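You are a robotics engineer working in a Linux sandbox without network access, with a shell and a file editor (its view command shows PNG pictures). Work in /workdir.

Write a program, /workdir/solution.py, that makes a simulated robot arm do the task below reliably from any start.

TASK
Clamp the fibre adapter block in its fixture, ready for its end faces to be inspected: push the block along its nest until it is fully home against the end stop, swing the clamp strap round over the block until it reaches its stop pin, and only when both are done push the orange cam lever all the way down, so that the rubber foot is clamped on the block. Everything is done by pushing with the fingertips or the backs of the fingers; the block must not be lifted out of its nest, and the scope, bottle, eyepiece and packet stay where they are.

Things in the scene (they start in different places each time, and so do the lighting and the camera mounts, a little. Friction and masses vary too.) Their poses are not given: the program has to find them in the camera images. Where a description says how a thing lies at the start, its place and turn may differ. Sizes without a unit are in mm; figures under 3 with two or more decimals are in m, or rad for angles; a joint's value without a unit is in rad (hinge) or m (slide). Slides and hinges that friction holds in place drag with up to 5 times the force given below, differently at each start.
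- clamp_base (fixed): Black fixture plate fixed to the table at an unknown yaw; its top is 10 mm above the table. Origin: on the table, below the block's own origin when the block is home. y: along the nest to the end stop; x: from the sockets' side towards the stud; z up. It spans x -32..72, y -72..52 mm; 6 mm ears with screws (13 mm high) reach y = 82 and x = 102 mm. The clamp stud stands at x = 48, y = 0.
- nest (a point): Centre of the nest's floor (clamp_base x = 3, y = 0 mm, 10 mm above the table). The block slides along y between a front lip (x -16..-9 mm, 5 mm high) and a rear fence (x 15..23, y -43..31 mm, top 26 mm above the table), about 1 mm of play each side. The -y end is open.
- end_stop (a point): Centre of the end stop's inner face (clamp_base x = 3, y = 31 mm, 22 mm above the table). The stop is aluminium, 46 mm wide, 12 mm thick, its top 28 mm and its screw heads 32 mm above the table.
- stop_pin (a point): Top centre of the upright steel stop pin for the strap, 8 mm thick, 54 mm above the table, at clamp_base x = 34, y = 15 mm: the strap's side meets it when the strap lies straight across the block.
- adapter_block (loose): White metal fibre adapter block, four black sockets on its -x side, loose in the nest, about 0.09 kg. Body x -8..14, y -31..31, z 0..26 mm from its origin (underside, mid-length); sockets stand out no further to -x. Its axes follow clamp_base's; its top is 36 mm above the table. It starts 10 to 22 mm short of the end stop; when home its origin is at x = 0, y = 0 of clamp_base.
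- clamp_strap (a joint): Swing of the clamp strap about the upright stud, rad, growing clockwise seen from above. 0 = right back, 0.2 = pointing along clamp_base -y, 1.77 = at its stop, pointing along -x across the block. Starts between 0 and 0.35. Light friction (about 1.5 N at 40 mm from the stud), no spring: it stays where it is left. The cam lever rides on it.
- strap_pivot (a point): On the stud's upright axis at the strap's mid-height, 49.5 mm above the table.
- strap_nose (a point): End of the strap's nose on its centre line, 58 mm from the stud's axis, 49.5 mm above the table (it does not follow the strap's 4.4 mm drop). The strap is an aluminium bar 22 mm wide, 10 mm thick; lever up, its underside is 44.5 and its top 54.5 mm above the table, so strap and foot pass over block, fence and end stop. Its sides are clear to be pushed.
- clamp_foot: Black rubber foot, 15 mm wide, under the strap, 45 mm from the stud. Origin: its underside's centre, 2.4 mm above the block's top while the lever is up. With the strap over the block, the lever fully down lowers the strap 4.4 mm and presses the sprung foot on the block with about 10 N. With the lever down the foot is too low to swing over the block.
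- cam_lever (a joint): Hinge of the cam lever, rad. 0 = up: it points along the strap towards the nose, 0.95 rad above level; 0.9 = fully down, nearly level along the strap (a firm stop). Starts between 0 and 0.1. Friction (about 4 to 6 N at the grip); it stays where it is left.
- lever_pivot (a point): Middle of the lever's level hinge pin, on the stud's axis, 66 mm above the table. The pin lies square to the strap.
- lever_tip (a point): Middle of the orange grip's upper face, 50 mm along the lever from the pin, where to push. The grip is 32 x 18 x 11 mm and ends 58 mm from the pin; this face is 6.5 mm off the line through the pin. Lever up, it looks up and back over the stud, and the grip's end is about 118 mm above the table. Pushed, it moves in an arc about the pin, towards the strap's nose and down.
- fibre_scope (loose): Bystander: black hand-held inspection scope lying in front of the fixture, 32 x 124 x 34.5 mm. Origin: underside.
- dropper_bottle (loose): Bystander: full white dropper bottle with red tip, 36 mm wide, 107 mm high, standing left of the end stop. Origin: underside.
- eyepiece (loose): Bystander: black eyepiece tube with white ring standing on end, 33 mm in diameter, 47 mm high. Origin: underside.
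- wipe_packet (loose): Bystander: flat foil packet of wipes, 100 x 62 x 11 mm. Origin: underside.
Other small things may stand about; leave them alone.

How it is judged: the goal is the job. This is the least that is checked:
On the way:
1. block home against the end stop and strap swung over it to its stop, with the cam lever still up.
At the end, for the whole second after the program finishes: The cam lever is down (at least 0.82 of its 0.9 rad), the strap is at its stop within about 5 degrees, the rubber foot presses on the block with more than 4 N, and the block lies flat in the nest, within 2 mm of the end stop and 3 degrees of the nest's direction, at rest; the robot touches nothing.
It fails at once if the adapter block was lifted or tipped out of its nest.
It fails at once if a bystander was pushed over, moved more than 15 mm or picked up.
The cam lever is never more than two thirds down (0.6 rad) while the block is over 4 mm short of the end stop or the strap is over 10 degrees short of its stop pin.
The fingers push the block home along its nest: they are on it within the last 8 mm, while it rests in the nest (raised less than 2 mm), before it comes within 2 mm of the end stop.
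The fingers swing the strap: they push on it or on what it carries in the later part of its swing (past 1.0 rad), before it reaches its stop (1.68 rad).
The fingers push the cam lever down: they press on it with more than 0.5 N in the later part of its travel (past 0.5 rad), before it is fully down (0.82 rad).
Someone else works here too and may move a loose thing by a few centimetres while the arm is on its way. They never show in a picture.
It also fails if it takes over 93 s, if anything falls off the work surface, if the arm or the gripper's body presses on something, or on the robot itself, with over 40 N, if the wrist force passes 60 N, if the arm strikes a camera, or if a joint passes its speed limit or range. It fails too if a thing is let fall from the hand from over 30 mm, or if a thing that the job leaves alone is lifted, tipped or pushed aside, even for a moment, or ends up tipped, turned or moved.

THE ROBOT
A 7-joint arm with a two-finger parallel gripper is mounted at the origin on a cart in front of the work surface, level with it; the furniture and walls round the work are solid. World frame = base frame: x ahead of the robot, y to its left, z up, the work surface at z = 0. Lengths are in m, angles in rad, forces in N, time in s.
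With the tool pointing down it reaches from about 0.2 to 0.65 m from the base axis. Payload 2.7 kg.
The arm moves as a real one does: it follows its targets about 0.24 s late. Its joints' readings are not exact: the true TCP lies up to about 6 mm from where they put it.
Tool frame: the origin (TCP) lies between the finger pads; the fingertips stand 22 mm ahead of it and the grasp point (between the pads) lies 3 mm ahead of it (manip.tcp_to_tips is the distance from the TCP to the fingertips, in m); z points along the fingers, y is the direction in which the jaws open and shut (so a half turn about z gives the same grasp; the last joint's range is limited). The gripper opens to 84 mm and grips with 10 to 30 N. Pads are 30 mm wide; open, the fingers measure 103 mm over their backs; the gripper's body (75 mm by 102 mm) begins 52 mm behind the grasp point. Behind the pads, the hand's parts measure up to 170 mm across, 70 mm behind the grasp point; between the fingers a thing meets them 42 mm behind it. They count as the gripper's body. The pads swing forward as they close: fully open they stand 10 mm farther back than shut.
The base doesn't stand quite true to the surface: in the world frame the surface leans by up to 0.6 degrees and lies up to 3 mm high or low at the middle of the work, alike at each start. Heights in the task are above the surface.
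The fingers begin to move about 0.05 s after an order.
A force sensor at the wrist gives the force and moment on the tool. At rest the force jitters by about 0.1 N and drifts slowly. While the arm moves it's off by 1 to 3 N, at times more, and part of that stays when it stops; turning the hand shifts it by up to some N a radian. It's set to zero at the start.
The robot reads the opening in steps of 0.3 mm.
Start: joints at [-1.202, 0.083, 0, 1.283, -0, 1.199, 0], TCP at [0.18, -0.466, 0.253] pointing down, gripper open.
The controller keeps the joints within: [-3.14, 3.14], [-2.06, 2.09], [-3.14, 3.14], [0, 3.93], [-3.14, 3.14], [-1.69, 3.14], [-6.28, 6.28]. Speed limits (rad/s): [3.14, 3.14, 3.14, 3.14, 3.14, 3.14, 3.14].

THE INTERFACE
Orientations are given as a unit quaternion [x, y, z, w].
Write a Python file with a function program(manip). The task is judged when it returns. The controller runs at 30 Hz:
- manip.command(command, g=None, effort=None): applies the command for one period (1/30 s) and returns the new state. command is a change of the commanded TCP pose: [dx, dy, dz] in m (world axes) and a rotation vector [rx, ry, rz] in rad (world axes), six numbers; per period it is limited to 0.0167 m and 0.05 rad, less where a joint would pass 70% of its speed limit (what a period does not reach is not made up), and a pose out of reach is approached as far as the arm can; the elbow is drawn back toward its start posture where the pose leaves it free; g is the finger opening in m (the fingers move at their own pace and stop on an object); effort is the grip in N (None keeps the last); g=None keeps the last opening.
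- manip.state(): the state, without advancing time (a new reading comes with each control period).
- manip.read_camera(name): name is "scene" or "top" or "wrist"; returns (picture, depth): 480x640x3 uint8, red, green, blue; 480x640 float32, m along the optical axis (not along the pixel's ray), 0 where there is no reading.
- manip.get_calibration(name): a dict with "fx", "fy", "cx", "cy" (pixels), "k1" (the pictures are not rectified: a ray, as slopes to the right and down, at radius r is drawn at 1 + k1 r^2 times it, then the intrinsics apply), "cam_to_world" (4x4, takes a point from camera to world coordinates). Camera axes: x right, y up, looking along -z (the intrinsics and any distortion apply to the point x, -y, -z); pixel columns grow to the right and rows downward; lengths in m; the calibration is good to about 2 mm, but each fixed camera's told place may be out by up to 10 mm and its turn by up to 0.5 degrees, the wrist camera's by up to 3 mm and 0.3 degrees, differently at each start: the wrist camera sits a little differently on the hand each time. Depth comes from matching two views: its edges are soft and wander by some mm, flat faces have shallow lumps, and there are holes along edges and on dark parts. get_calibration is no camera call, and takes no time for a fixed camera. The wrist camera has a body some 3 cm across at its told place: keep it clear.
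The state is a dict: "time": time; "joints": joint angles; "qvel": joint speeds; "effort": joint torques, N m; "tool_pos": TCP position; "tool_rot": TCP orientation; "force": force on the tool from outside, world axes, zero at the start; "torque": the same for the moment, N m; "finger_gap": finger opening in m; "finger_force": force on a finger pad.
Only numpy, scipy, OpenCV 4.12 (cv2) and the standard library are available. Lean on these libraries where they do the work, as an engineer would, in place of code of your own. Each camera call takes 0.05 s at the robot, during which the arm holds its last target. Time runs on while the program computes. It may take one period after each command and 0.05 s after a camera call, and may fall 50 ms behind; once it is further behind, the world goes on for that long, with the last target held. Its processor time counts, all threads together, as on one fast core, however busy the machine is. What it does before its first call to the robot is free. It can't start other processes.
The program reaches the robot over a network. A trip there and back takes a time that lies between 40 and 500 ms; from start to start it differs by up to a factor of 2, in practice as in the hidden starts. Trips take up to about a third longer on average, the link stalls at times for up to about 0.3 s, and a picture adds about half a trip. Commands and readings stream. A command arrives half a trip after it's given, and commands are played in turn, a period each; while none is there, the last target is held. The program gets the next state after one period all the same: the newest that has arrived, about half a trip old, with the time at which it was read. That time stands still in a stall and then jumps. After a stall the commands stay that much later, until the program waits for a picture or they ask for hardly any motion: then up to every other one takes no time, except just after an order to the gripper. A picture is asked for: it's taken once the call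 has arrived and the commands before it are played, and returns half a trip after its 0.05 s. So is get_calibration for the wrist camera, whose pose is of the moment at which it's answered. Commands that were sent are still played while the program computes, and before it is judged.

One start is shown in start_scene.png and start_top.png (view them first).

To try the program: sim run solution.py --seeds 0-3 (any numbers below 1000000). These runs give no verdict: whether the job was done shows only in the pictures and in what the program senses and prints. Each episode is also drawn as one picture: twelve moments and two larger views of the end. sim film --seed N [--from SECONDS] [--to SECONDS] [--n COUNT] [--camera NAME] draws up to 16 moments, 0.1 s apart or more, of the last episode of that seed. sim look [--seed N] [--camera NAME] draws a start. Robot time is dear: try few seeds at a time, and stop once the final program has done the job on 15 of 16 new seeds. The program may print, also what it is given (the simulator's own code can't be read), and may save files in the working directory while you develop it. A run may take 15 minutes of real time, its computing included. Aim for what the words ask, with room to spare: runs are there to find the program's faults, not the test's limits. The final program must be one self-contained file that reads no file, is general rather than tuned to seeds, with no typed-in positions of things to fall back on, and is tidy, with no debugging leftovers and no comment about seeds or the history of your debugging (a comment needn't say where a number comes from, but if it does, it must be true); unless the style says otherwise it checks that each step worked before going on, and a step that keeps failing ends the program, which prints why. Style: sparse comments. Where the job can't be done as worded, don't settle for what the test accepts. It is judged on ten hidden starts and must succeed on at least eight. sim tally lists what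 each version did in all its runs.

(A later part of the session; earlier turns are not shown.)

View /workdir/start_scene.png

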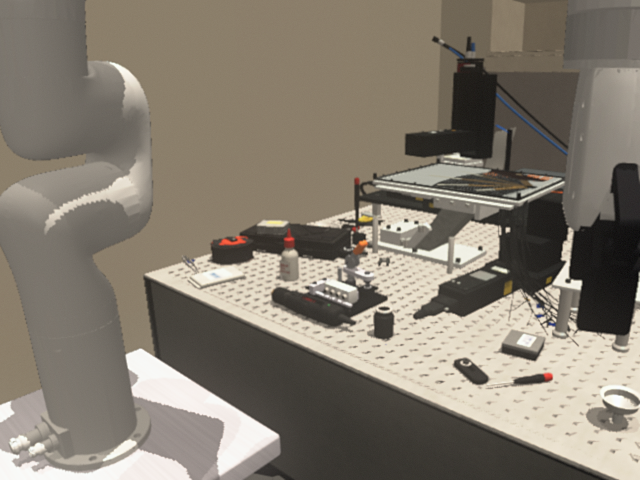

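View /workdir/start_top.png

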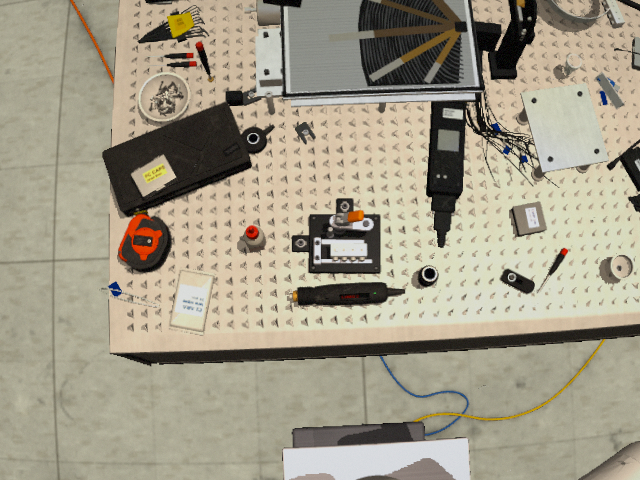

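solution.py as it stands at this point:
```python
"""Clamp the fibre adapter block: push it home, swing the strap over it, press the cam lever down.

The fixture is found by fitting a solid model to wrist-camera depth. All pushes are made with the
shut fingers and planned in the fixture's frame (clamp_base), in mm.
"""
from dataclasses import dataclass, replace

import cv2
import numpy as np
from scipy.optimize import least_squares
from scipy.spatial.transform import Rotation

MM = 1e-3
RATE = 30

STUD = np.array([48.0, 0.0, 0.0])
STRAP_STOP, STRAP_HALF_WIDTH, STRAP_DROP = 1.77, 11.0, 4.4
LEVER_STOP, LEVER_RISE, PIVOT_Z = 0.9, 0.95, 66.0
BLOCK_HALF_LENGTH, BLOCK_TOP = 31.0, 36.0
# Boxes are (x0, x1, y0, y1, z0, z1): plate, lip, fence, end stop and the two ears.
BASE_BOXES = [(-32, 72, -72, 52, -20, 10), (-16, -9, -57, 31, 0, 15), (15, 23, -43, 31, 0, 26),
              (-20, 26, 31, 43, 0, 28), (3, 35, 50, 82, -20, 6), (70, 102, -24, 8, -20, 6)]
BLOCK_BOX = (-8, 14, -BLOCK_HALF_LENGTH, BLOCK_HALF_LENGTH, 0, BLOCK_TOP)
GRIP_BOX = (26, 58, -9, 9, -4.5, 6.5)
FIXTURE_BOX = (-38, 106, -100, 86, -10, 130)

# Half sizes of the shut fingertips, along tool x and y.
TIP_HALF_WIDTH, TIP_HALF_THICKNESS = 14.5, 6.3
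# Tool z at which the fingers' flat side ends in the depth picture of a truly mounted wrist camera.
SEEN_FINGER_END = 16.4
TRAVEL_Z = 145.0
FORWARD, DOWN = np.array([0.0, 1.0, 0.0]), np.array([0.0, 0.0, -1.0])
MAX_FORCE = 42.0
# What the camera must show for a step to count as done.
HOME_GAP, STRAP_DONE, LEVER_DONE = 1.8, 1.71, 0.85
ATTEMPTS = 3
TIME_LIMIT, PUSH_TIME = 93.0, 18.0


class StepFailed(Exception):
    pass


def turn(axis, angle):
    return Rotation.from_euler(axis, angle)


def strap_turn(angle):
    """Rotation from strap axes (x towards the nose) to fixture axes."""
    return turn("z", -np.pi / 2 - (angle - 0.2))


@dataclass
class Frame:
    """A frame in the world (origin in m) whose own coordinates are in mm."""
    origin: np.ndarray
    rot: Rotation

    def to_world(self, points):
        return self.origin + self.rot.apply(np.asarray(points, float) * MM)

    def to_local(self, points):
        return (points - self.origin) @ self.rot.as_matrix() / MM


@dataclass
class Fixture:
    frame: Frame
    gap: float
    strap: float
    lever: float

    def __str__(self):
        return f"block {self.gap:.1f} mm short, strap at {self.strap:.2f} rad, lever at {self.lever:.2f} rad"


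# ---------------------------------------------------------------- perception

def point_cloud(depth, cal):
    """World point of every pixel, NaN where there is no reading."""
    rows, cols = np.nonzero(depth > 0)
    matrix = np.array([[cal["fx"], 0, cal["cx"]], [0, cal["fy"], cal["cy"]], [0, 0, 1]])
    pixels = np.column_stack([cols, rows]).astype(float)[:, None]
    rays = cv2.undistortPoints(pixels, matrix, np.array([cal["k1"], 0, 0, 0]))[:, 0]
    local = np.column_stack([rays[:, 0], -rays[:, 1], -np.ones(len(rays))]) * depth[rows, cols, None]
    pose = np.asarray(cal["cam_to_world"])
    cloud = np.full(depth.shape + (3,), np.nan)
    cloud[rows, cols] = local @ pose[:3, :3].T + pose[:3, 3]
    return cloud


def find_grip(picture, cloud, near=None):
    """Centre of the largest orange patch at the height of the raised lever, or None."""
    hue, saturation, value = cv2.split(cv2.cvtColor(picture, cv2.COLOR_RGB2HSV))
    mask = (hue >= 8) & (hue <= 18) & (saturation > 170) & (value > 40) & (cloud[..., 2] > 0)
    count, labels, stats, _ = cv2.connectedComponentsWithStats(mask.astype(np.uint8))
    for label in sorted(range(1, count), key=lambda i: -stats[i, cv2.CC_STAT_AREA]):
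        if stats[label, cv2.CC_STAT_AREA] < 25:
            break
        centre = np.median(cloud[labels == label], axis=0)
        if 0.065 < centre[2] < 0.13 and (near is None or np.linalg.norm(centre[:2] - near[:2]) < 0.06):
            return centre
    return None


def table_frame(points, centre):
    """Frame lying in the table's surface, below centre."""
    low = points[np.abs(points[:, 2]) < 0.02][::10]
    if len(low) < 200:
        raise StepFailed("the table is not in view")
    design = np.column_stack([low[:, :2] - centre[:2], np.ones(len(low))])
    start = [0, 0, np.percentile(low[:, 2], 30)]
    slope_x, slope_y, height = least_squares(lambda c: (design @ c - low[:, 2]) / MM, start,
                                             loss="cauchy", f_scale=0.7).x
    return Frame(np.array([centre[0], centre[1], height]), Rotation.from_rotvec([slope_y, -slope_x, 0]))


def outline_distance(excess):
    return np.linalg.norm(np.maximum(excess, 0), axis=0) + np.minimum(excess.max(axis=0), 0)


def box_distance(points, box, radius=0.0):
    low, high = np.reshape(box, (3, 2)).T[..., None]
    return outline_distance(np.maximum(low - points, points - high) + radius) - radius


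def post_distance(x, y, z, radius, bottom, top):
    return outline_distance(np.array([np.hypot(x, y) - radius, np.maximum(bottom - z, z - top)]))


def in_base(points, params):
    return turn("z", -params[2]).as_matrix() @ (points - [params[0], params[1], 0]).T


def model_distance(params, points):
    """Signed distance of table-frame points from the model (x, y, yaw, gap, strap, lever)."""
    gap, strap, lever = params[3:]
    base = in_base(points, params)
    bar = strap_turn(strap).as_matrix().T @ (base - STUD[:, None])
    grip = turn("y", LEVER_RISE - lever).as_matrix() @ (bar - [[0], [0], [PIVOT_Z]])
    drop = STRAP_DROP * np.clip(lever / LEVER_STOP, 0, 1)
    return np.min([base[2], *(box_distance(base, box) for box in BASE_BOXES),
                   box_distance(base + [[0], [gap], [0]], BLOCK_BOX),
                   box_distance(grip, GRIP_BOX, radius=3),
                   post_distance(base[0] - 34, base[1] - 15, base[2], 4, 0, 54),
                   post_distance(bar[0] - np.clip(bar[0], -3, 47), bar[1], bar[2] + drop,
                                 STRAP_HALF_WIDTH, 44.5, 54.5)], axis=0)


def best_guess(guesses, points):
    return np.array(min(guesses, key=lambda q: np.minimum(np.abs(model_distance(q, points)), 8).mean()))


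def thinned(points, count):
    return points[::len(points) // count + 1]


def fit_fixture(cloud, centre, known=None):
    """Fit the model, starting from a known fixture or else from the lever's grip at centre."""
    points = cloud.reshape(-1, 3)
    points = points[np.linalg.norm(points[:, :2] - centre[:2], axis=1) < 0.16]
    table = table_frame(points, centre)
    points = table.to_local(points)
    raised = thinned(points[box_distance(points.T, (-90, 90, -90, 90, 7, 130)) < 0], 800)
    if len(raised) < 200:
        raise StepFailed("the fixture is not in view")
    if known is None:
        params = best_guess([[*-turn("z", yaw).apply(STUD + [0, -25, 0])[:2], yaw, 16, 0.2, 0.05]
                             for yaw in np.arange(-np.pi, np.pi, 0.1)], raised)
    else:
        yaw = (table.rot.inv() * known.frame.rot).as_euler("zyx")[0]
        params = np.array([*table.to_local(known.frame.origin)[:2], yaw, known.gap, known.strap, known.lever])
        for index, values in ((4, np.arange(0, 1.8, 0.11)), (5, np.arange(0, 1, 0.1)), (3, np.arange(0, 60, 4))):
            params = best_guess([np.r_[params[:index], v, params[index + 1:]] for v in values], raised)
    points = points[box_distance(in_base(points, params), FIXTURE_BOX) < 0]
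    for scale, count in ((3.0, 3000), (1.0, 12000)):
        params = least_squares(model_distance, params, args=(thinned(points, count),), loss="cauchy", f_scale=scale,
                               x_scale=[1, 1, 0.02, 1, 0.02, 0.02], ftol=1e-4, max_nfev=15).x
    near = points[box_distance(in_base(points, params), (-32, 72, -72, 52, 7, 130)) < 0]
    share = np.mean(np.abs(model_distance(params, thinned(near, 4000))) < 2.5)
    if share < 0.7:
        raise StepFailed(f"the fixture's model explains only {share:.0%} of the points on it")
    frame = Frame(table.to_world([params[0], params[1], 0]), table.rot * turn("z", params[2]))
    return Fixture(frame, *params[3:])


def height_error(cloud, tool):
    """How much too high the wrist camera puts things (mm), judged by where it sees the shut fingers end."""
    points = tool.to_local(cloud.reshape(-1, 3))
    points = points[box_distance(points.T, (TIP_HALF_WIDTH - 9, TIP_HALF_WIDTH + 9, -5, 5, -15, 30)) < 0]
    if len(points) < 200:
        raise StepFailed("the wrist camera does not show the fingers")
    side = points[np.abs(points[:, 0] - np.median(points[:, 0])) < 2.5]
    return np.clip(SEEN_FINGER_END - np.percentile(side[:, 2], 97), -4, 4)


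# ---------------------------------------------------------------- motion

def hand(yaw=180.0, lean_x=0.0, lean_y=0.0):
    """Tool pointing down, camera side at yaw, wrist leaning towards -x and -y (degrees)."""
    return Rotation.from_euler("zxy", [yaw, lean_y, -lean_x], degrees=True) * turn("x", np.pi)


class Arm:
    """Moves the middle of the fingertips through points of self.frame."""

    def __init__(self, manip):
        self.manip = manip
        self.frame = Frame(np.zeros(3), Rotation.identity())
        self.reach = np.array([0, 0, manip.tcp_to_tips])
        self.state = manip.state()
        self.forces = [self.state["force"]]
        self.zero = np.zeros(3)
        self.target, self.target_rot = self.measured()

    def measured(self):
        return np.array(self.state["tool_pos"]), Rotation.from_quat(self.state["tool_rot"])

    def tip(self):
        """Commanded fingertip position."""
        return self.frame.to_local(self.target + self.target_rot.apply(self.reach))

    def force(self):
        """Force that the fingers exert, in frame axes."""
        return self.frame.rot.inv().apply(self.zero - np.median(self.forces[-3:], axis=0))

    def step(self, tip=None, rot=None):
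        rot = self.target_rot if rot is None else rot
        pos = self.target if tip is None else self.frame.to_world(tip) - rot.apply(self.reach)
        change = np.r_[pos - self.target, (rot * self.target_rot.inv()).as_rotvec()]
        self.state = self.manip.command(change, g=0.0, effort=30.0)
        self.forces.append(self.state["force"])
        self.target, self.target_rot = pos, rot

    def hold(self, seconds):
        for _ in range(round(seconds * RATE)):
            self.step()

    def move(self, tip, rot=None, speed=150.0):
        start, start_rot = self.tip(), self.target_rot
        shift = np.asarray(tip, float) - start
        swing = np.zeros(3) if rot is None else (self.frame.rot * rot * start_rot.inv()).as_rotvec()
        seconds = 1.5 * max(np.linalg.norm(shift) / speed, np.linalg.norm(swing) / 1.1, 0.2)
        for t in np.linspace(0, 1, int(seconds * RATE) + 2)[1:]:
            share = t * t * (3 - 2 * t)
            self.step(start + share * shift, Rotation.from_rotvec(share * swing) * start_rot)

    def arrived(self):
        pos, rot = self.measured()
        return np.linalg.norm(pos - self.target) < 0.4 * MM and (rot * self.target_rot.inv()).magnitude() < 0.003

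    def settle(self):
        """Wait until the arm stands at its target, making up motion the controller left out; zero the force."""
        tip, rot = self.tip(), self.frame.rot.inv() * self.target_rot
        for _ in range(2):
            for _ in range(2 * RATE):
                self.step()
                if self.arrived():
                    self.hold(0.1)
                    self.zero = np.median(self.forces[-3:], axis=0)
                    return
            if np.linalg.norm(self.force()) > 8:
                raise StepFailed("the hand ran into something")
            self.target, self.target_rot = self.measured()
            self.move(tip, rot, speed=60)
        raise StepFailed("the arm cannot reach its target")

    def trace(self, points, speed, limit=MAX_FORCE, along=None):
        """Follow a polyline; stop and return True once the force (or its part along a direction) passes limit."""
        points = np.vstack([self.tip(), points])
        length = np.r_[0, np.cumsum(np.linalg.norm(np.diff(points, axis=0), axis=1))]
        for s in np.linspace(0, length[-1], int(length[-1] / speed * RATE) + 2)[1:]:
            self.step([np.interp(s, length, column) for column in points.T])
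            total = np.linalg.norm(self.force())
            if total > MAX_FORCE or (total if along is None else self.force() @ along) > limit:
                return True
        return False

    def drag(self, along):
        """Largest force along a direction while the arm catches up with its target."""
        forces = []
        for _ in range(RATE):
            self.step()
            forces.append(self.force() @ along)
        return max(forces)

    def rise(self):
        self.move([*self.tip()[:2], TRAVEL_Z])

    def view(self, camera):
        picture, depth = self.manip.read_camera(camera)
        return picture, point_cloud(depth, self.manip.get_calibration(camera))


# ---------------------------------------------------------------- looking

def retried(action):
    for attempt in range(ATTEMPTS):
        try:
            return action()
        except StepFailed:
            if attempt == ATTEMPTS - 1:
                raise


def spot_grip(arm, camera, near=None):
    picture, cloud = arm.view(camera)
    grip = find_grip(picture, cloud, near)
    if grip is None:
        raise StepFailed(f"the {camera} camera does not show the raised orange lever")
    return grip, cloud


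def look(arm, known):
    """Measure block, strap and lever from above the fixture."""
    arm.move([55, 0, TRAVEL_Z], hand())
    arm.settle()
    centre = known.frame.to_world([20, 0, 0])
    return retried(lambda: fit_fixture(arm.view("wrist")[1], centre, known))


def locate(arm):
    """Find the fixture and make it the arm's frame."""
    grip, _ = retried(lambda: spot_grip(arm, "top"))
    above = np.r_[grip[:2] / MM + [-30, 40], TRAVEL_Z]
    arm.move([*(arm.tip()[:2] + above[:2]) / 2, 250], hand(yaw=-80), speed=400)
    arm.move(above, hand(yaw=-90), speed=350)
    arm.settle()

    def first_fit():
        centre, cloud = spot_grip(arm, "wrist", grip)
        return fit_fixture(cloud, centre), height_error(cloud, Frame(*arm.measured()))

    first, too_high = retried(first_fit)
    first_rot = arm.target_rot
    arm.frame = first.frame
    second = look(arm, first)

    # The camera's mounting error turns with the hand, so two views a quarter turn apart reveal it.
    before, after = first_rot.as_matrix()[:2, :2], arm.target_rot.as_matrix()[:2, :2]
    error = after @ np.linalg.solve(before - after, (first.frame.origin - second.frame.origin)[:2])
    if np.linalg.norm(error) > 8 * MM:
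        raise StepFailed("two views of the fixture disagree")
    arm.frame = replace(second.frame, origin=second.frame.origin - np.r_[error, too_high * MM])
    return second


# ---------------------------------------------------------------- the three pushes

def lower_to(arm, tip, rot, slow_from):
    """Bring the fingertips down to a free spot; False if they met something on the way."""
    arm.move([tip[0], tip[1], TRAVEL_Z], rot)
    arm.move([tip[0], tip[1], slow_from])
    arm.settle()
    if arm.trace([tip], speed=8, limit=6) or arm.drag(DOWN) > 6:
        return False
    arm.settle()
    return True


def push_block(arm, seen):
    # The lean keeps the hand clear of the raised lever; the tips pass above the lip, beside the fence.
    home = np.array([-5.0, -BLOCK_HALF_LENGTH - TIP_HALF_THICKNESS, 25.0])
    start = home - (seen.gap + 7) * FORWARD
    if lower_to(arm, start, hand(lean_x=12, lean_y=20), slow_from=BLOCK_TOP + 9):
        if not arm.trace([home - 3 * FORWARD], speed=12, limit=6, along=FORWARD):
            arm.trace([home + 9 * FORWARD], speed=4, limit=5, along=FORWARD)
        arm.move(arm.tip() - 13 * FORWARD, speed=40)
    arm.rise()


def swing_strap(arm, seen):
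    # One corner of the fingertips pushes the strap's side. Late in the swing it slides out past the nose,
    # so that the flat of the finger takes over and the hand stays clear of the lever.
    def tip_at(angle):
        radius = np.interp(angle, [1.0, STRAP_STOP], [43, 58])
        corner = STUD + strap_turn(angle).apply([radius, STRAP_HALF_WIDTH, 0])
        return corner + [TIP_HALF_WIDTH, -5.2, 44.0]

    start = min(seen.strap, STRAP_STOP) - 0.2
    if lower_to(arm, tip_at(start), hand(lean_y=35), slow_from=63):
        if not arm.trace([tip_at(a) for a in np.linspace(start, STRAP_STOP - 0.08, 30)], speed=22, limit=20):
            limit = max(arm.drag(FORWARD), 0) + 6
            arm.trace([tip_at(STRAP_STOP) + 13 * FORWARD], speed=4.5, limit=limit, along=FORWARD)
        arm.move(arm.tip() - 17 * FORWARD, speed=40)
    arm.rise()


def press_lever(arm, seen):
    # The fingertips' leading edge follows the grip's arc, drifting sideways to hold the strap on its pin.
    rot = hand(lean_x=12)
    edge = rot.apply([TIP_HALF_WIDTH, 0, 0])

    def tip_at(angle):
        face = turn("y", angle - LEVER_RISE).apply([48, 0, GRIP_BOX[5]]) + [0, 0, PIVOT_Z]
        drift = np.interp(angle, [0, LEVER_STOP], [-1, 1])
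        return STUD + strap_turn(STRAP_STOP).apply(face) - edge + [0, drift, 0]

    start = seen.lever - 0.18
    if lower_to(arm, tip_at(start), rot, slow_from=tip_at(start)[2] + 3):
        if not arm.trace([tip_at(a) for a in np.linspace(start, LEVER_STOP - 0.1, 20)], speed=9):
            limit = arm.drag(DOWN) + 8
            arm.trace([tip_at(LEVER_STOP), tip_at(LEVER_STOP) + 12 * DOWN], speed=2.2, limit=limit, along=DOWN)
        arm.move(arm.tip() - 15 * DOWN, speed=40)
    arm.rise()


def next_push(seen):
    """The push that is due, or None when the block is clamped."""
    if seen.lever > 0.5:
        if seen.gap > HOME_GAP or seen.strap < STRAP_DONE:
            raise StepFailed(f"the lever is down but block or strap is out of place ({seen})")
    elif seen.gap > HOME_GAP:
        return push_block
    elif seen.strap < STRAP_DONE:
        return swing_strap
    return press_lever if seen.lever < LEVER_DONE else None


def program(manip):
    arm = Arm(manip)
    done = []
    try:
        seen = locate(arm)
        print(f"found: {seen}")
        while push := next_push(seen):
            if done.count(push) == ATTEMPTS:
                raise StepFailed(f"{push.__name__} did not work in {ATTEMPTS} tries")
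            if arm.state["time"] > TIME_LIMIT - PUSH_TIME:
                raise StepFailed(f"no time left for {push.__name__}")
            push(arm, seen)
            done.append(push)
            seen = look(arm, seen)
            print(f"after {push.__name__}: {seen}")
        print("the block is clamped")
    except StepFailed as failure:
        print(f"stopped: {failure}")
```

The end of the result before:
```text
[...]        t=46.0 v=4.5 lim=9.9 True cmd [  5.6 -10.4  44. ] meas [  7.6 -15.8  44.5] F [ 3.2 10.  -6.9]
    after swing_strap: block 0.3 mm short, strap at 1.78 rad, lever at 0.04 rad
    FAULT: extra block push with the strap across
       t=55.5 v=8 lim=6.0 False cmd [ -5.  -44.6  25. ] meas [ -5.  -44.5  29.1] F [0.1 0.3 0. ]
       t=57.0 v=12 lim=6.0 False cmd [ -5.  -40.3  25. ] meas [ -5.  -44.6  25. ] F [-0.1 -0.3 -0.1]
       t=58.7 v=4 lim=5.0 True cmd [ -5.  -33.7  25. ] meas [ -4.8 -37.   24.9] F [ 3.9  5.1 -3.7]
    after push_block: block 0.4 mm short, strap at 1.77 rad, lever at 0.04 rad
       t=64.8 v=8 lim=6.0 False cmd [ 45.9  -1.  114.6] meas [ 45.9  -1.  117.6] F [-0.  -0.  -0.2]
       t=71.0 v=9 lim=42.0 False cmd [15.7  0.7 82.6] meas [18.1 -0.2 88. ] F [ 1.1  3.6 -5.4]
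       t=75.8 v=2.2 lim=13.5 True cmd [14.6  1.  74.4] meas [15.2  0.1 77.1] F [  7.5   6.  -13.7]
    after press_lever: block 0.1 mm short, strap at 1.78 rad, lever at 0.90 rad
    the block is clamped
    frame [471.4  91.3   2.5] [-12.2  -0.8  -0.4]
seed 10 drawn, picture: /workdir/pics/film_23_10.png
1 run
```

```bash
cd /workdir; sed -i 's/speed=8, limit=6) or arm.drag(DOWN) > 6/speed=6, limit=4) or arm.drag(DOWN) > 4/; s/0.065 < centre\[2\]/0.07 < centre[2]/' solution.py; sed -n '1,40p;185,$p' solution.py; sim run solution.py --seeds 100-103
```

```text
"""Clamp the fibre adapter block: push it home, swing the strap over it, press the cam lever down.

The fixture is found by fitting a solid model to wrist-camera depth. All pushes are made with the
shut fingers and planned in the fixture's frame (clamp_base), in mm.
"""
from dataclasses import dataclass, replace

import cv2
import numpy as np
from scipy.optimize import least_squares
from scipy.spatial.transform import Rotation

MM = 1e-3
RATE = 30

STUD = np.array([48.0, 0.0, 0.0])
STRAP_STOP, STRAP_HALF_WIDTH, STRAP_DROP = 1.77, 11.0, 4.4
LEVER_STOP, LEVER_RISE, PIVOT_Z = 0.9, 0.95, 66.0
BLOCK_HALF_LENGTH, BLOCK_TOP = 31.0, 36.0
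# Boxes are (x0, x1, y0, y1, z0, z1): plate, lip, fence, end stop and the two ears.
BASE_BOXES = [(-32, 72, -72, 52, -20, 10), (-16, -9, -57, 31, 0, 15), (15, 23, -43, 31, 0, 26),
              (-20, 26, 31, 43, 0, 28), (3, 35, 50, 82, -20, 6), (70, 102, -24, 8, -20, 6)]
BLOCK_BOX = (-8, 14, -BLOCK_HALF_LENGTH, BLOCK_HALF_LENGTH, 0, BLOCK_TOP)
GRIP_BOX = (26, 58, -9, 9, -4.5, 6.5)
FIXTURE_BOX = (-38, 106, -100, 86, -10, 130)

# Half sizes of the shut fingertips, along tool x and y.
TIP_HALF_WIDTH, TIP_HALF_THICKNESS = 14.5, 6.3
# Tool z at which the fingers' flat side ends in the depth picture of a truly mounted wrist camera.
SEEN_FINGER_END = 16.4
TRAVEL_Z = 145.0
FORWARD, DOWN = np.array([0.0, 1.0, 0.0]), np.array([0.0, 0.0, -1.0])
MAX_FORCE = 42.0
# What the camera must show for a step to count as done.
HOME_GAP, STRAP_DONE, LEVER_DONE = 1.8, 1.71, 0.85
ATTEMPTS = 3
TIME_LIMIT, PUSH_TIME = 93.0, 18.0


class StepFailed(Exception):


def height_error(cloud, tool):
    """How much too high the wrist camera puts things (mm), judged by where it sees the shut fingers end."""
    points = tool.to_local(cloud.reshape(-1, 3))
    points = points[box_distance(points.T, (TIP_HALF_WIDTH - 9, TIP_HALF_WIDTH + 9, -5, 5, -15, 30)) < 0]
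    if len(points) < 200:
        raise StepFailed("the wrist camera does not show the fingers")
    side = points[np.abs(points[:, 0] - np.median(points[:, 0])) < 2.5]
    return np.clip(SEEN_FINGER_END - np.percentile(side[:, 2], 97), -4, 4)


# ---------------------------------------------------------------- motion

def hand(yaw=180.0, lean_x=0.0, lean_y=0.0):
    """Tool pointing down, camera side at yaw, wrist leaning towards -x and -y (degrees)."""
    return Rotation.from_euler("zxy", [yaw, lean_y, -lean_x], degrees=True) * turn("x", np.pi)


class Arm:
    """Moves the middle of the fingertips through points of self.frame."""

    def __init__(self, manip):
        self.manip = manip
        self.frame = Frame(np.zeros(3), Rotation.identity())
        self.reach = np.array([0, 0, manip.tcp_to_tips])
        self.state = manip.state()
        self.forces = [self.state["force"]]
        self.zero = np.zeros(3)
        self.target, self.target_rot = self.measured()

    def measured(self):
        return np.array(self.state["tool_pos"]), Rotation.from_quat(self.state["tool_rot"])

    def tip(self):
        """Commanded fingertip position."""
        return self.frame.to_local(self.target + self.target_rot.apply(self.reach))

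    def force(self):
        """Force that the fingers exert, in frame axes."""
        return self.frame.rot.inv().apply(self.zero - np.median(self.forces[-3:], axis=0))

    def step(self, tip=None, rot=None):
        rot = self.target_rot if rot is None else rot
        pos = self.target if tip is None else self.frame.to_world(tip) - rot.apply(self.reach)
        change = np.r_[pos - self.target, (rot * self.target_rot.inv()).as_rotvec()]
        self.state = self.manip.command(change, g=0.0, effort=30.0)
        self.forces.append(self.state["force"])
        self.target, self.target_rot = pos, rot

    def hold(self, seconds):
        for _ in range(round(seconds * RATE)):
            self.step()

    def move(self, tip, rot=None, speed=150.0):
        start, start_rot = self.tip(), self.target_rot
        shift = np.asarray(tip, float) - start
        swing = np.zeros(3) if rot is None else (self.frame.rot * rot * start_rot.inv()).as_rotvec()
        seconds = 1.5 * max(np.linalg.norm(shift) / speed, np.linalg.norm(swing) / 1.1, 0.2)
        for t in np.linspace(0, 1, int(seconds * RATE) + 2)[1:]:
            share = t * t * (3 - 2 * t)
            self.step(start + share * shift, Rotation.from_rotvec(share * swing) * start_rot)

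    def arrived(self):
        pos, rot = self.measured()
        return np.linalg.norm(pos - self.target) < 0.4 * MM and (rot * self.target_rot.inv()).magnitude() < 0.003

    def settle(self):
        """Wait until the arm stands at its target, making up motion the controller left out; zero the force."""
        tip, rot = self.tip(), self.frame.rot.inv() * self.target_rot
        for _ in range(2):
            for _ in range(2 * RATE):
                self.step()
                if self.arrived():
                    self.hold(0.1)
                    self.zero = np.median(self.forces[-3:], axis=0)
                    return
            if np.linalg.norm(self.force()) > 8:
                raise StepFailed("the hand ran into something")
            self.target, self.target_rot = self.measured()
            self.move(tip, rot, speed=60)
        raise StepFailed("the arm cannot reach its target")

    def trace(self, points, speed, limit=MAX_FORCE, along=None):
        """Follow a polyline; stop and return True once the force (or its part along a direction) passes limit."""
        points = np.vstack([self.tip(), points])
        length = np.r_[0, np.cumsum(np.linalg.norm(np.diff(points, axis=0), axis=1))]
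        for s in np.linspace(0, length[-1], int(length[-1] / speed * RATE) + 2)[1:]:
            self.step([np.interp(s, length, column) for column in points.T])
            total = np.linalg.norm(self.force())
            if total > MAX_FORCE or (total if along is None else self.force() @ along) > limit:
                return True
        return False

    def drag(self, along):
        """Largest force along a direction while the arm catches up with its target."""
        forces = []
        for _ in range(RATE):
            self.step()
            forces.append(self.force() @ along)
        return max(forces)

    def rise(self):
        self.move([*self.tip()[:2], TRAVEL_Z])

    def view(self, camera):
        picture, depth = self.manip.read_camera(camera)
        return picture, point_cloud(depth, self.manip.get_calibration(camera))


# ---------------------------------------------------------------- looking

def retried(action):
    for attempt in range(ATTEMPTS):
        try:
            return action()
        except StepFailed:
            if attempt == ATTEMPTS - 1:
                raise


def spot_grip(arm, camera, near=None):
    picture, cloud = arm.view(camera)
    grip = find_grip(picture, cloud, near)
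    if grip is None:
        raise StepFailed(f"the {camera} camera does not show the raised orange lever")
    return grip, cloud


def look(arm, known):
    """Measure block, strap and lever from above the fixture."""
    arm.move([55, 0, TRAVEL_Z], hand())
    arm.settle()
    centre = known.frame.to_world([20, 0, 0])
    return retried(lambda: fit_fixture(arm.view("wrist")[1], centre, known))


def locate(arm):
    """Find the fixture and make it the arm's frame."""
    grip, _ = retried(lambda: spot_grip(arm, "top"))
    above = np.r_[grip[:2] / MM + [-30, 40], TRAVEL_Z]
    arm.move([*(arm.tip()[:2] + above[:2]) / 2, 250], hand(yaw=-80), speed=400)
    arm.move(above, hand(yaw=-90), speed=350)
    arm.settle()

    def first_fit():
        centre, cloud = spot_grip(arm, "wrist", grip)
        return fit_fixture(cloud, centre), height_error(cloud, Frame(*arm.measured()))

    first, too_high = retried(first_fit)
    first_rot = arm.target_rot
    arm.frame = first.frame
    second = look(arm, first)

    # The camera's mounting error turns with the hand, so two views a quarter turn apart reveal it.
    before, after = first_rot.as_matrix()[:2, :2], arm.target_rot.as_matrix()[:2, :2]
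    error = after @ np.linalg.solve(before - after, (first.frame.origin - second.frame.origin)[:2])
    if np.linalg.norm(error) > 8 * MM:
        raise StepFailed("two views of the fixture disagree")
    arm.frame = replace(second.frame, origin=second.frame.origin - np.r_[error, too_high * MM])
    return second


# ---------------------------------------------------------------- the three pushes

def lower_to(arm, tip, rot, slow_from):
    """Bring the fingertips down to a free spot; False if they met something on the way."""
    arm.move([tip[0], tip[1], TRAVEL_Z], rot)
    arm.move([tip[0], tip[1], slow_from])
    arm.settle()
    if arm.trace([tip], speed=6, limit=4) or arm.drag(DOWN) > 4:
        return False
    arm.settle()
    return True


def push_block(arm, seen):
    # The lean keeps the hand clear of the raised lever; the tips pass above the lip, beside the fence.
    home = np.array([-5.0, -BLOCK_HALF_LENGTH - TIP_HALF_THICKNESS, 25.0])
    start = home - (seen.gap + 7) * FORWARD
    if lower_to(arm, start, hand(lean_x=12, lean_y=20), slow_from=BLOCK_TOP + 9):
        if not arm.trace([home - 3 * FORWARD], speed=12, limit=6, along=FORWARD):
            arm.trace([home + 9 * FORWARD], speed=4, limit=5, along=FORWARD)
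        arm.move(arm.tip() - 13 * FORWARD, speed=40)
    arm.rise()


def swing_strap(arm, seen):
    # One corner of the fingertips pushes the strap's side. Late in the swing it slides out past the nose,
    # so that the flat of the finger takes over and the hand stays clear of the lever.
    def tip_at(angle):
        radius = np.interp(angle, [1.0, STRAP_STOP], [43, 58])
        corner = STUD + strap_turn(angle).apply([radius, STRAP_HALF_WIDTH, 0])
        return corner + [TIP_HALF_WIDTH, -5.2, 44.0]

    start = min(seen.strap, STRAP_STOP) - 0.2
    if lower_to(arm, tip_at(start), hand(lean_y=35), slow_from=63):
        if not arm.trace([tip_at(a) for a in np.linspace(start, STRAP_STOP - 0.08, 30)], speed=22, limit=20):
            limit = max(arm.drag(FORWARD), 0) + 6
            arm.trace([tip_at(STRAP_STOP) + 13 * FORWARD], speed=4.5, limit=limit, along=FORWARD)
        arm.move(arm.tip() - 17 * FORWARD, speed=40)
    arm.rise()


def press_lever(arm, seen):
    # The fingertips' leading edge follows the grip's arc, drifting sideways to hold the strap on its pin.
    rot = hand(lean_x=12)
    edge = rot.apply([TIP_HALF_WIDTH, 0, 0])

    def tip_at(angle):
        face = turn("y", angle - LEVER_RISE).apply([48, 0, GRIP_BOX[5]]) + [0, 0, PIVOT_Z]
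        drift = np.interp(angle, [0, LEVER_STOP], [-1, 1])
        return STUD + strap_turn(STRAP_STOP).apply(face) - edge + [0, drift, 0]

    start = seen.lever - 0.18
    if lower_to(arm, tip_at(start), rot, slow_from=tip_at(start)[2] + 3):
        if not arm.trace([tip_at(a) for a in np.linspace(start, LEVER_STOP - 0.1, 20)], speed=9):
            limit = arm.drag(DOWN) + 8
            arm.trace([tip_at(LEVER_STOP), tip_at(LEVER_STOP) + 12 * DOWN], speed=2.2, limit=limit, along=DOWN)
        arm.move(arm.tip() - 15 * DOWN, speed=40)
    arm.rise()


def next_push(seen):
    """The push that is due, or None when the block is clamped."""
    if seen.lever > 0.5:
        if seen.gap > HOME_GAP or seen.strap < STRAP_DONE:
            raise StepFailed(f"the lever is down but block or strap is out of place ({seen})")
    elif seen.gap > HOME_GAP:
        return push_block
    elif seen.strap < STRAP_DONE:
        return swing_strap
    return press_lever if seen.lever < LEVER_DONE else None


def program(manip):
    arm = Arm(manip)
    done = []
    try:
        seen = locate(arm)
        print(f"found: {seen}")
        while push := next_push(seen):
            if done.count(push) == ATTEMPTS:
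                raise StepFailed(f"{push.__name__} did not work in {ATTEMPTS} tries")
            if arm.state["time"] > TIME_LIMIT - PUSH_TIME:
                raise StepFailed(f"no time left for {push.__name__}")
            push(arm, seen)
            done.append(push)
            seen = look(arm, seen)
            print(f"after {push.__name__}: {seen}")
        print("the block is clamped")
    except StepFailed as failure:
        print(f"stopped: {failure}")
seed 100: ran (60.48 s, 1.04 s of it while the program computed)
  peaks (forces smoothed over 0.04 s; joint_speed as a share of its limit): {'wrist_N': 22.65, 'joint_speed': 0.43}
  printed:
    found: block 15.9 mm short, strap at 0.28 rad, lever at 0.08 rad
    after push_block: block 0.4 mm short, strap at 0.29 rad, lever at 0.08 rad
    after swing_strap: block 0.1 mm short, strap at 1.80 rad, lever at 0.08 rad
    after press_lever: block -0.2 mm short, strap at 1.78 rad, lever at 0.90 rad
    the block is clamped
seed 101: ran (58.87 s, 1.08 s of it while the program computed)
  peaks (forces smoothed over 0.04 s; joint_speed as a share of its limit): {'wrist_N': 20.68, 'joint_speed': 0.38}
  printed:
    found: block 11.3 mm short, strap at 0.28 rad, lever at 0.09 rad
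    after push_block: block 0.6 mm short, strap at 0.28 rad, lever at 0.09 rad
    after swing_strap: block -0.1 mm short, strap at 1.78 rad, lever at 0.10 rad
    after press_lever: block -0.0 mm short, strap at 1.78 rad, lever at 0.91 rad
    the block is clamped
seed 102: ran (61.57 s, 0.9 s of it while the program computed)
  peaks (forces smoothed over 0.04 s; joint_speed as a share of its limit): {'wrist_N': 24.26, 'joint_speed': 0.44}
  printed:
    found: block 16.2 mm short, strap at 0.25 rad, lever at 0.07 rad
    after push_block: block 0.3 mm short, strap at 0.26 rad, lever at 0.07 rad
    after swing_strap: block -0.4 mm short, strap at 1.79 rad, lever at 0.07 rad
    after press_lever: block -0.4 mm short, strap at 1.79 rad, lever at 0.91 rad
    the block is clamped
seed 103: ran (63.52 s, 0.74 s of it while the program computed)
  peaks (forces smoothed over 0.04 s; joint_speed as a share of its limit): {'wrist_N': 22.25, 'joint_speed': 0.37}
  printed:
    found: block 20.8 mm short, strap at 0.05 rad, lever at 0.04 rad
    after push_block: block 0.1 mm short, strap at 0.07 rad, lever at 0.05 rad
    after swing_strap: block -0.5 mm short, strap at 1.78 rad, lever at 0.05 rad
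    after press_lever: block -0.4 mm short, strap at 1.79 rad, lever at 0.90 rad
    the block is clamped
seed 100 drawn, picture: /workdir/pics/film_27_100.png
seed 101 drawn, picture: /workdir/pics/film_27_101.png
seed 102 drawn, picture: /workdir/pics/film_27_102.png
seed 103 drawn, picture: /workdir/pics/film_27_103.png
4 run
```

```bash
cd /workdir; sim run solution.py --seeds 104-109 | grep -v "drawn"
```

```text
seed 104: ran (60.08 s, 1.1 s of it while the program computed)
  peaks (forces smoothed over 0.04 s; joint_speed as a share of its limit): {'wrist_N': 26.1, 'joint_speed': 0.44}
  printed:
    found: block 13.7 mm short, strap at 0.34 rad, lever at 0.06 rad
    after push_block: block 0.2 mm short, strap at 0.34 rad, lever at 0.06 rad
    after swing_strap: block 0.3 mm short, strap at 1.76 rad, lever at 0.07 rad
    after press_lever: block 0.4 mm short, strap at 1.78 rad, lever at 0.91 rad
    the block is clamped
seed 105: ran (63.43 s, 0.96 s of it while the program computed)
  peaks (forces smoothed over 0.04 s; joint_speed as a share of its limit): {'wrist_N': 20.87, 'joint_speed': 0.39}
  printed:
    found: block 21.6 mm short, strap at 0.04 rad, lever at 0.00 rad
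    after push_block: block 0.2 mm short, strap at 0.05 rad, lever at 0.00 rad
    after swing_strap: block 0.1 mm short, strap at 1.78 rad, lever at -0.00 rad
    after press_lever: block 0.2 mm short, strap at 1.79 rad, lever at 0.90 rad
    the block is clamped
seed 106: ran (61.24 s, 0.99 s of it while the program computed)
  peaks (forces smoothed over 0.04 s; joint_speed as a share of its limit): {'wrist_N': 21.5, 'joint_speed': 0.39}
  printed:
    found: block 20.3 mm short, strap at 0.02 rad, lever at 0.01 rad
    after push_block: block 0.3 mm short, strap at 0.03 rad, lever at 0.01 rad
    after swing_strap: block 0.4 mm short, strap at 1.77 rad, lever at 0.01 rad
    after press_lever: block 0.3 mm short, strap at 1.77 rad, lever at 0.91 rad
    the block is clamped
seed 107: ran (61.83 s, 0.88 s of it while the program computed)
  peaks (forces smoothed over 0.04 s; joint_speed as a share of its limit): {'wrist_N': 24.2, 'joint_speed': 0.39}
  printed:
    found: block 21.0 mm short, strap at 0.25 rad, lever at 0.10 rad
    after push_block: block 0.1 mm short, strap at 0.25 rad, lever at 0.10 rad
    after swing_strap: block -0.2 mm short, strap at 1.78 rad, lever at 0.11 rad
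    after press_lever: block 0.1 mm short, strap at 1.79 rad, lever at 0.91 rad
    the block is clamped
seed 108: ran (60.95 s, 0.74 s of it while the program computed)
  peaks (forces smoothed over 0.04 s; joint_speed as a share of its limit): {'wrist_N': 25.88, 'joint_speed': 0.4}
  printed:
    found: block 20.9 mm short, strap at 0.12 rad, lever at 0.07 rad
    after push_block: block 0.1 mm short, strap at 0.12 rad, lever at 0.07 rad
    after swing_strap: block 0.4 mm short, strap at 1.78 rad, lever at 0.08 rad
    after press_lever: block -0.4 mm short, strap at 1.79 rad, lever at 0.91 rad
    the block is clamped
seed 109: ran (62.79 s, 1.0 s of it while the program computed)
  peaks (forces smoothed over 0.04 s; joint_speed as a share of its limit): {'wrist_N': 25.58, 'joint_speed': 0.39}
  printed:
    found: block 20.4 mm short, strap at 0.29 rad, lever at 0.02 rad
    after push_block: block 0.2 mm short, strap at 0.31 rad, lever at 0.03 rad
    after swing_strap: block -0.5 mm short, strap at 1.79 rad, lever at 0.03 rad
    after press_lever: block -1.0 mm short, strap at 1.79 rad, lever at 0.92 rad
    the block is clamped
6 run
```

```bash
cd /workdir; sim run solution.py --seeds 110-115 | grep -v "drawn"; sim tally; python3 - <<'E'
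import cv2,glob,numpy as np
o=[]
for s in range(100,116):
    I=cv2.imread(glob.glob(f'pics/film_*_{s}.png')[0]); a=I[:225,:300][85:175,90:210]; b=I[450:675,900:1200][85:175,90:210]
    o.append(np.vstack([cv2.resize(I[675:950,:600],(480,220)),cv2.resize(np.hstack([a,b]),(480,180),interpolation=cv2.INTER_CUBIC)]))
cv2.imwrite('dev/t.png',np.vstack([np.hstack(o[i:i+4]) for i in range(0,16,4)]))
E
```

View /workdir/dev/t.png

```text
seed 110: ran (63.06 s, 0.78 s of it while the program computed)
  peaks (forces smoothed over 0.04 s; joint_speed as a share of its limit): {'wrist_N': 25.54, 'joint_speed': 0.39}
  printed:
    found: block 12.5 mm short, strap at 0.11 rad, lever at 0.05 rad
    after push_block: block 0.5 mm short, strap at 0.11 rad, lever at 0.06 rad
    after swing_strap: block 0.7 mm short, strap at 1.78 rad, lever at 0.07 rad
    after press_lever: block 0.1 mm short, strap at 1.78 rad, lever at 0.90 rad
    the block is clamped
seed 111: ran (58.93 s, 0.8 s of it while the program computed)
  peaks (forces smoothed over 0.04 s; joint_speed as a share of its limit): {'wrist_N': 21.47, 'joint_speed': 0.39}
  printed:
    found: block 21.6 mm short, strap at 0.30 rad, lever at 0.09 rad
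    after push_block: block -0.3 mm short, strap at 0.31 rad, lever at 0.09 rad
    after swing_strap: block 0.6 mm short, strap at 1.78 rad, lever at 0.09 rad
    after press_lever: block 0.2 mm short, strap at 1.79 rad, lever at 0.90 rad
    the block is clamped
seed 112: ran (61.83 s, 0.82 s of it while the program computed)
  peaks (forces smoothed over 0.04 s; joint_speed as a share of its limit): {'wrist_N': 24.45, 'joint_speed': 0.49}
  printed:
    found: block 16.9 mm short, strap at 0.06 rad, lever at 0.01 rad
    after push_block: block 0.6 mm short, strap at 0.06 rad, lever at 0.01 rad
    after swing_strap: block -0.4 mm short, strap at 1.79 rad, lever at 0.01 rad
    after press_lever: block 0.0 mm short, strap at 1.79 rad, lever at 0.90 rad
    the block is clamped
seed 113: ran (59.43 s, 0.8 s of it while the program computed)
  peaks (forces smoothed over 0.04 s; joint_speed as a share of its limit): {'wrist_N': 19.46, 'joint_speed': 0.38}
  printed:
    found: block 10.3 mm short, strap at 0.04 rad, lever at 0.00 rad
    after push_block: block 0.6 mm short, strap at 0.05 rad, lever at 0.01 rad
    after swing_strap: block -0.4 mm short, strap at 1.79 rad, lever at 0.00 rad
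    after press_lever: block 0.1 mm short, strap at 1.78 rad, lever at 0.89 rad
    the block is clamped
seed 114: ran (59.41 s, 1.02 s of it while the program computed)
  peaks (forces smoothed over 0.04 s; joint_speed as a share of its limit): {'wrist_N': 22.43, 'joint_speed': 0.38}
  printed:
    found: block 14.8 mm short, strap at 0.06 rad, lever at 0.04 rad
    after push_block: block -1.2 mm short, strap at 0.06 rad, lever at 0.04 rad
    after swing_strap: block -1.1 mm short, strap at 1.80 rad, lever at 0.04 rad
    after press_lever: block -0.5 mm short, strap at 1.79 rad, lever at 0.91 rad
    the block is clamped
seed 115: ran (60.28 s, 1.05 s of it while the program computed)
  peaks (forces smoothed over 0.04 s; joint_speed as a share of its limit): {'wrist_N': 19.96, 'joint_speed': 0.37}
  printed:
    found: block 20.9 mm short, strap at 0.28 rad, lever at 0.00 rad
    after push_block: block 0.4 mm short, strap at 0.30 rad, lever at 0.01 rad
    after swing_strap: block -0.1 mm short, strap at 1.78 rad, lever at 0.01 rad
    after press_lever: block -0.7 mm short, strap at 1.78 rad, lever at 0.90 rad
    the block is clamped
6 run
version 1, dev/cap0.py: 2 runs, on seeds 0-1; peak wrist force 0 N, highest fall 0 mm, largest shift of a thing to be left alone 0 mm
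version 2, dev/cap1.py: 2 runs, on seeds 2-3; peak wrist force 1 N, highest fall 0 mm, largest shift of a thing to be left alone 0 mm
version 3, dev/cap2.py: 1 runs, on seeds 3; peak wrist force 14 N, highest fall 0 mm, largest shift of a thing to be left alone 0 mm
version 4, dev/cap3.py: 2 runs, on seeds 2-3; peak wrist force 21 N, highest fall 0 mm, largest shift of a thing to be left alone 0 mm
version 5, dev/run.py: 3 runs, on seeds 1-3; peak wrist force 0 N, highest fall 0 mm, largest shift of a thing to be left alone 0 mm
version 6, dev/run.py: 8 runs, on seeds 1-2,4-9; peak wrist force 25 N, highest fall 0 mm, largest shift of a thing to be left alone 0 mm
version 7, dev/run.py: 4 runs, on seeds 6,8,10-11; peak wrist force 24 N, highest fall 0 mm, largest shift of a thing to be left alone 0 mm
version 8, dev/runf.py: 1 runs, on seeds 10; peak wrist force 50 N, highest fall 0 mm, largest shift of a thing to be left alone 0 mm
version 9, solution.py as it stands: 16 runs, on seeds 100-115; peak wrist force 26 N, highest fall 0 mm, largest shift of a thing to be left alone 0 mm
```

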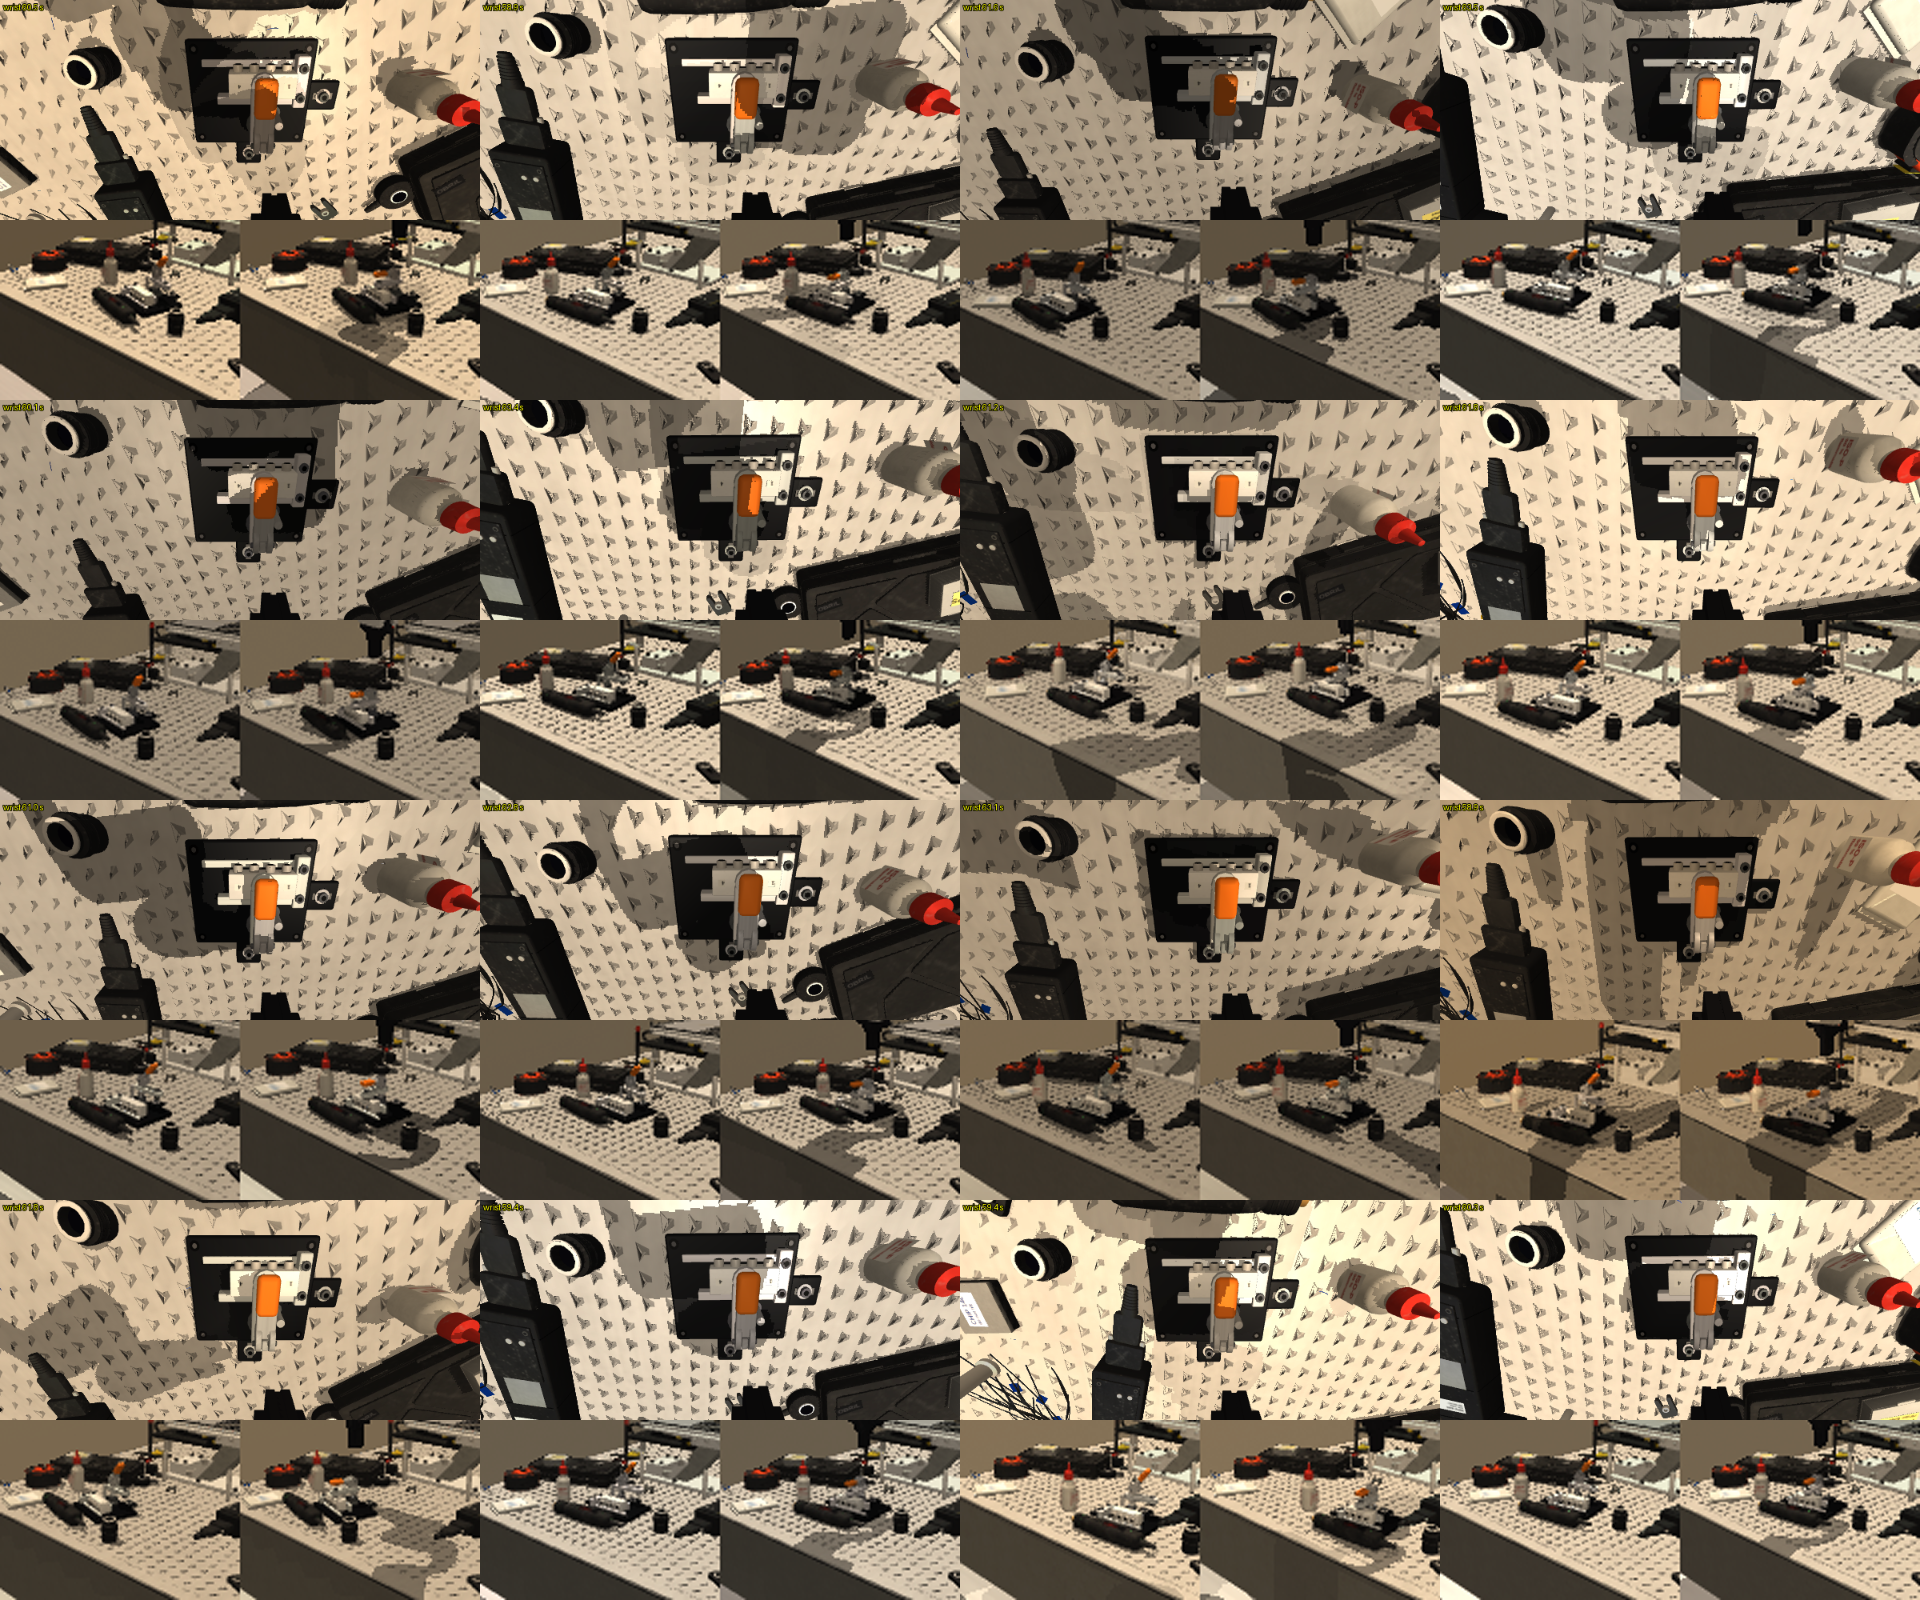

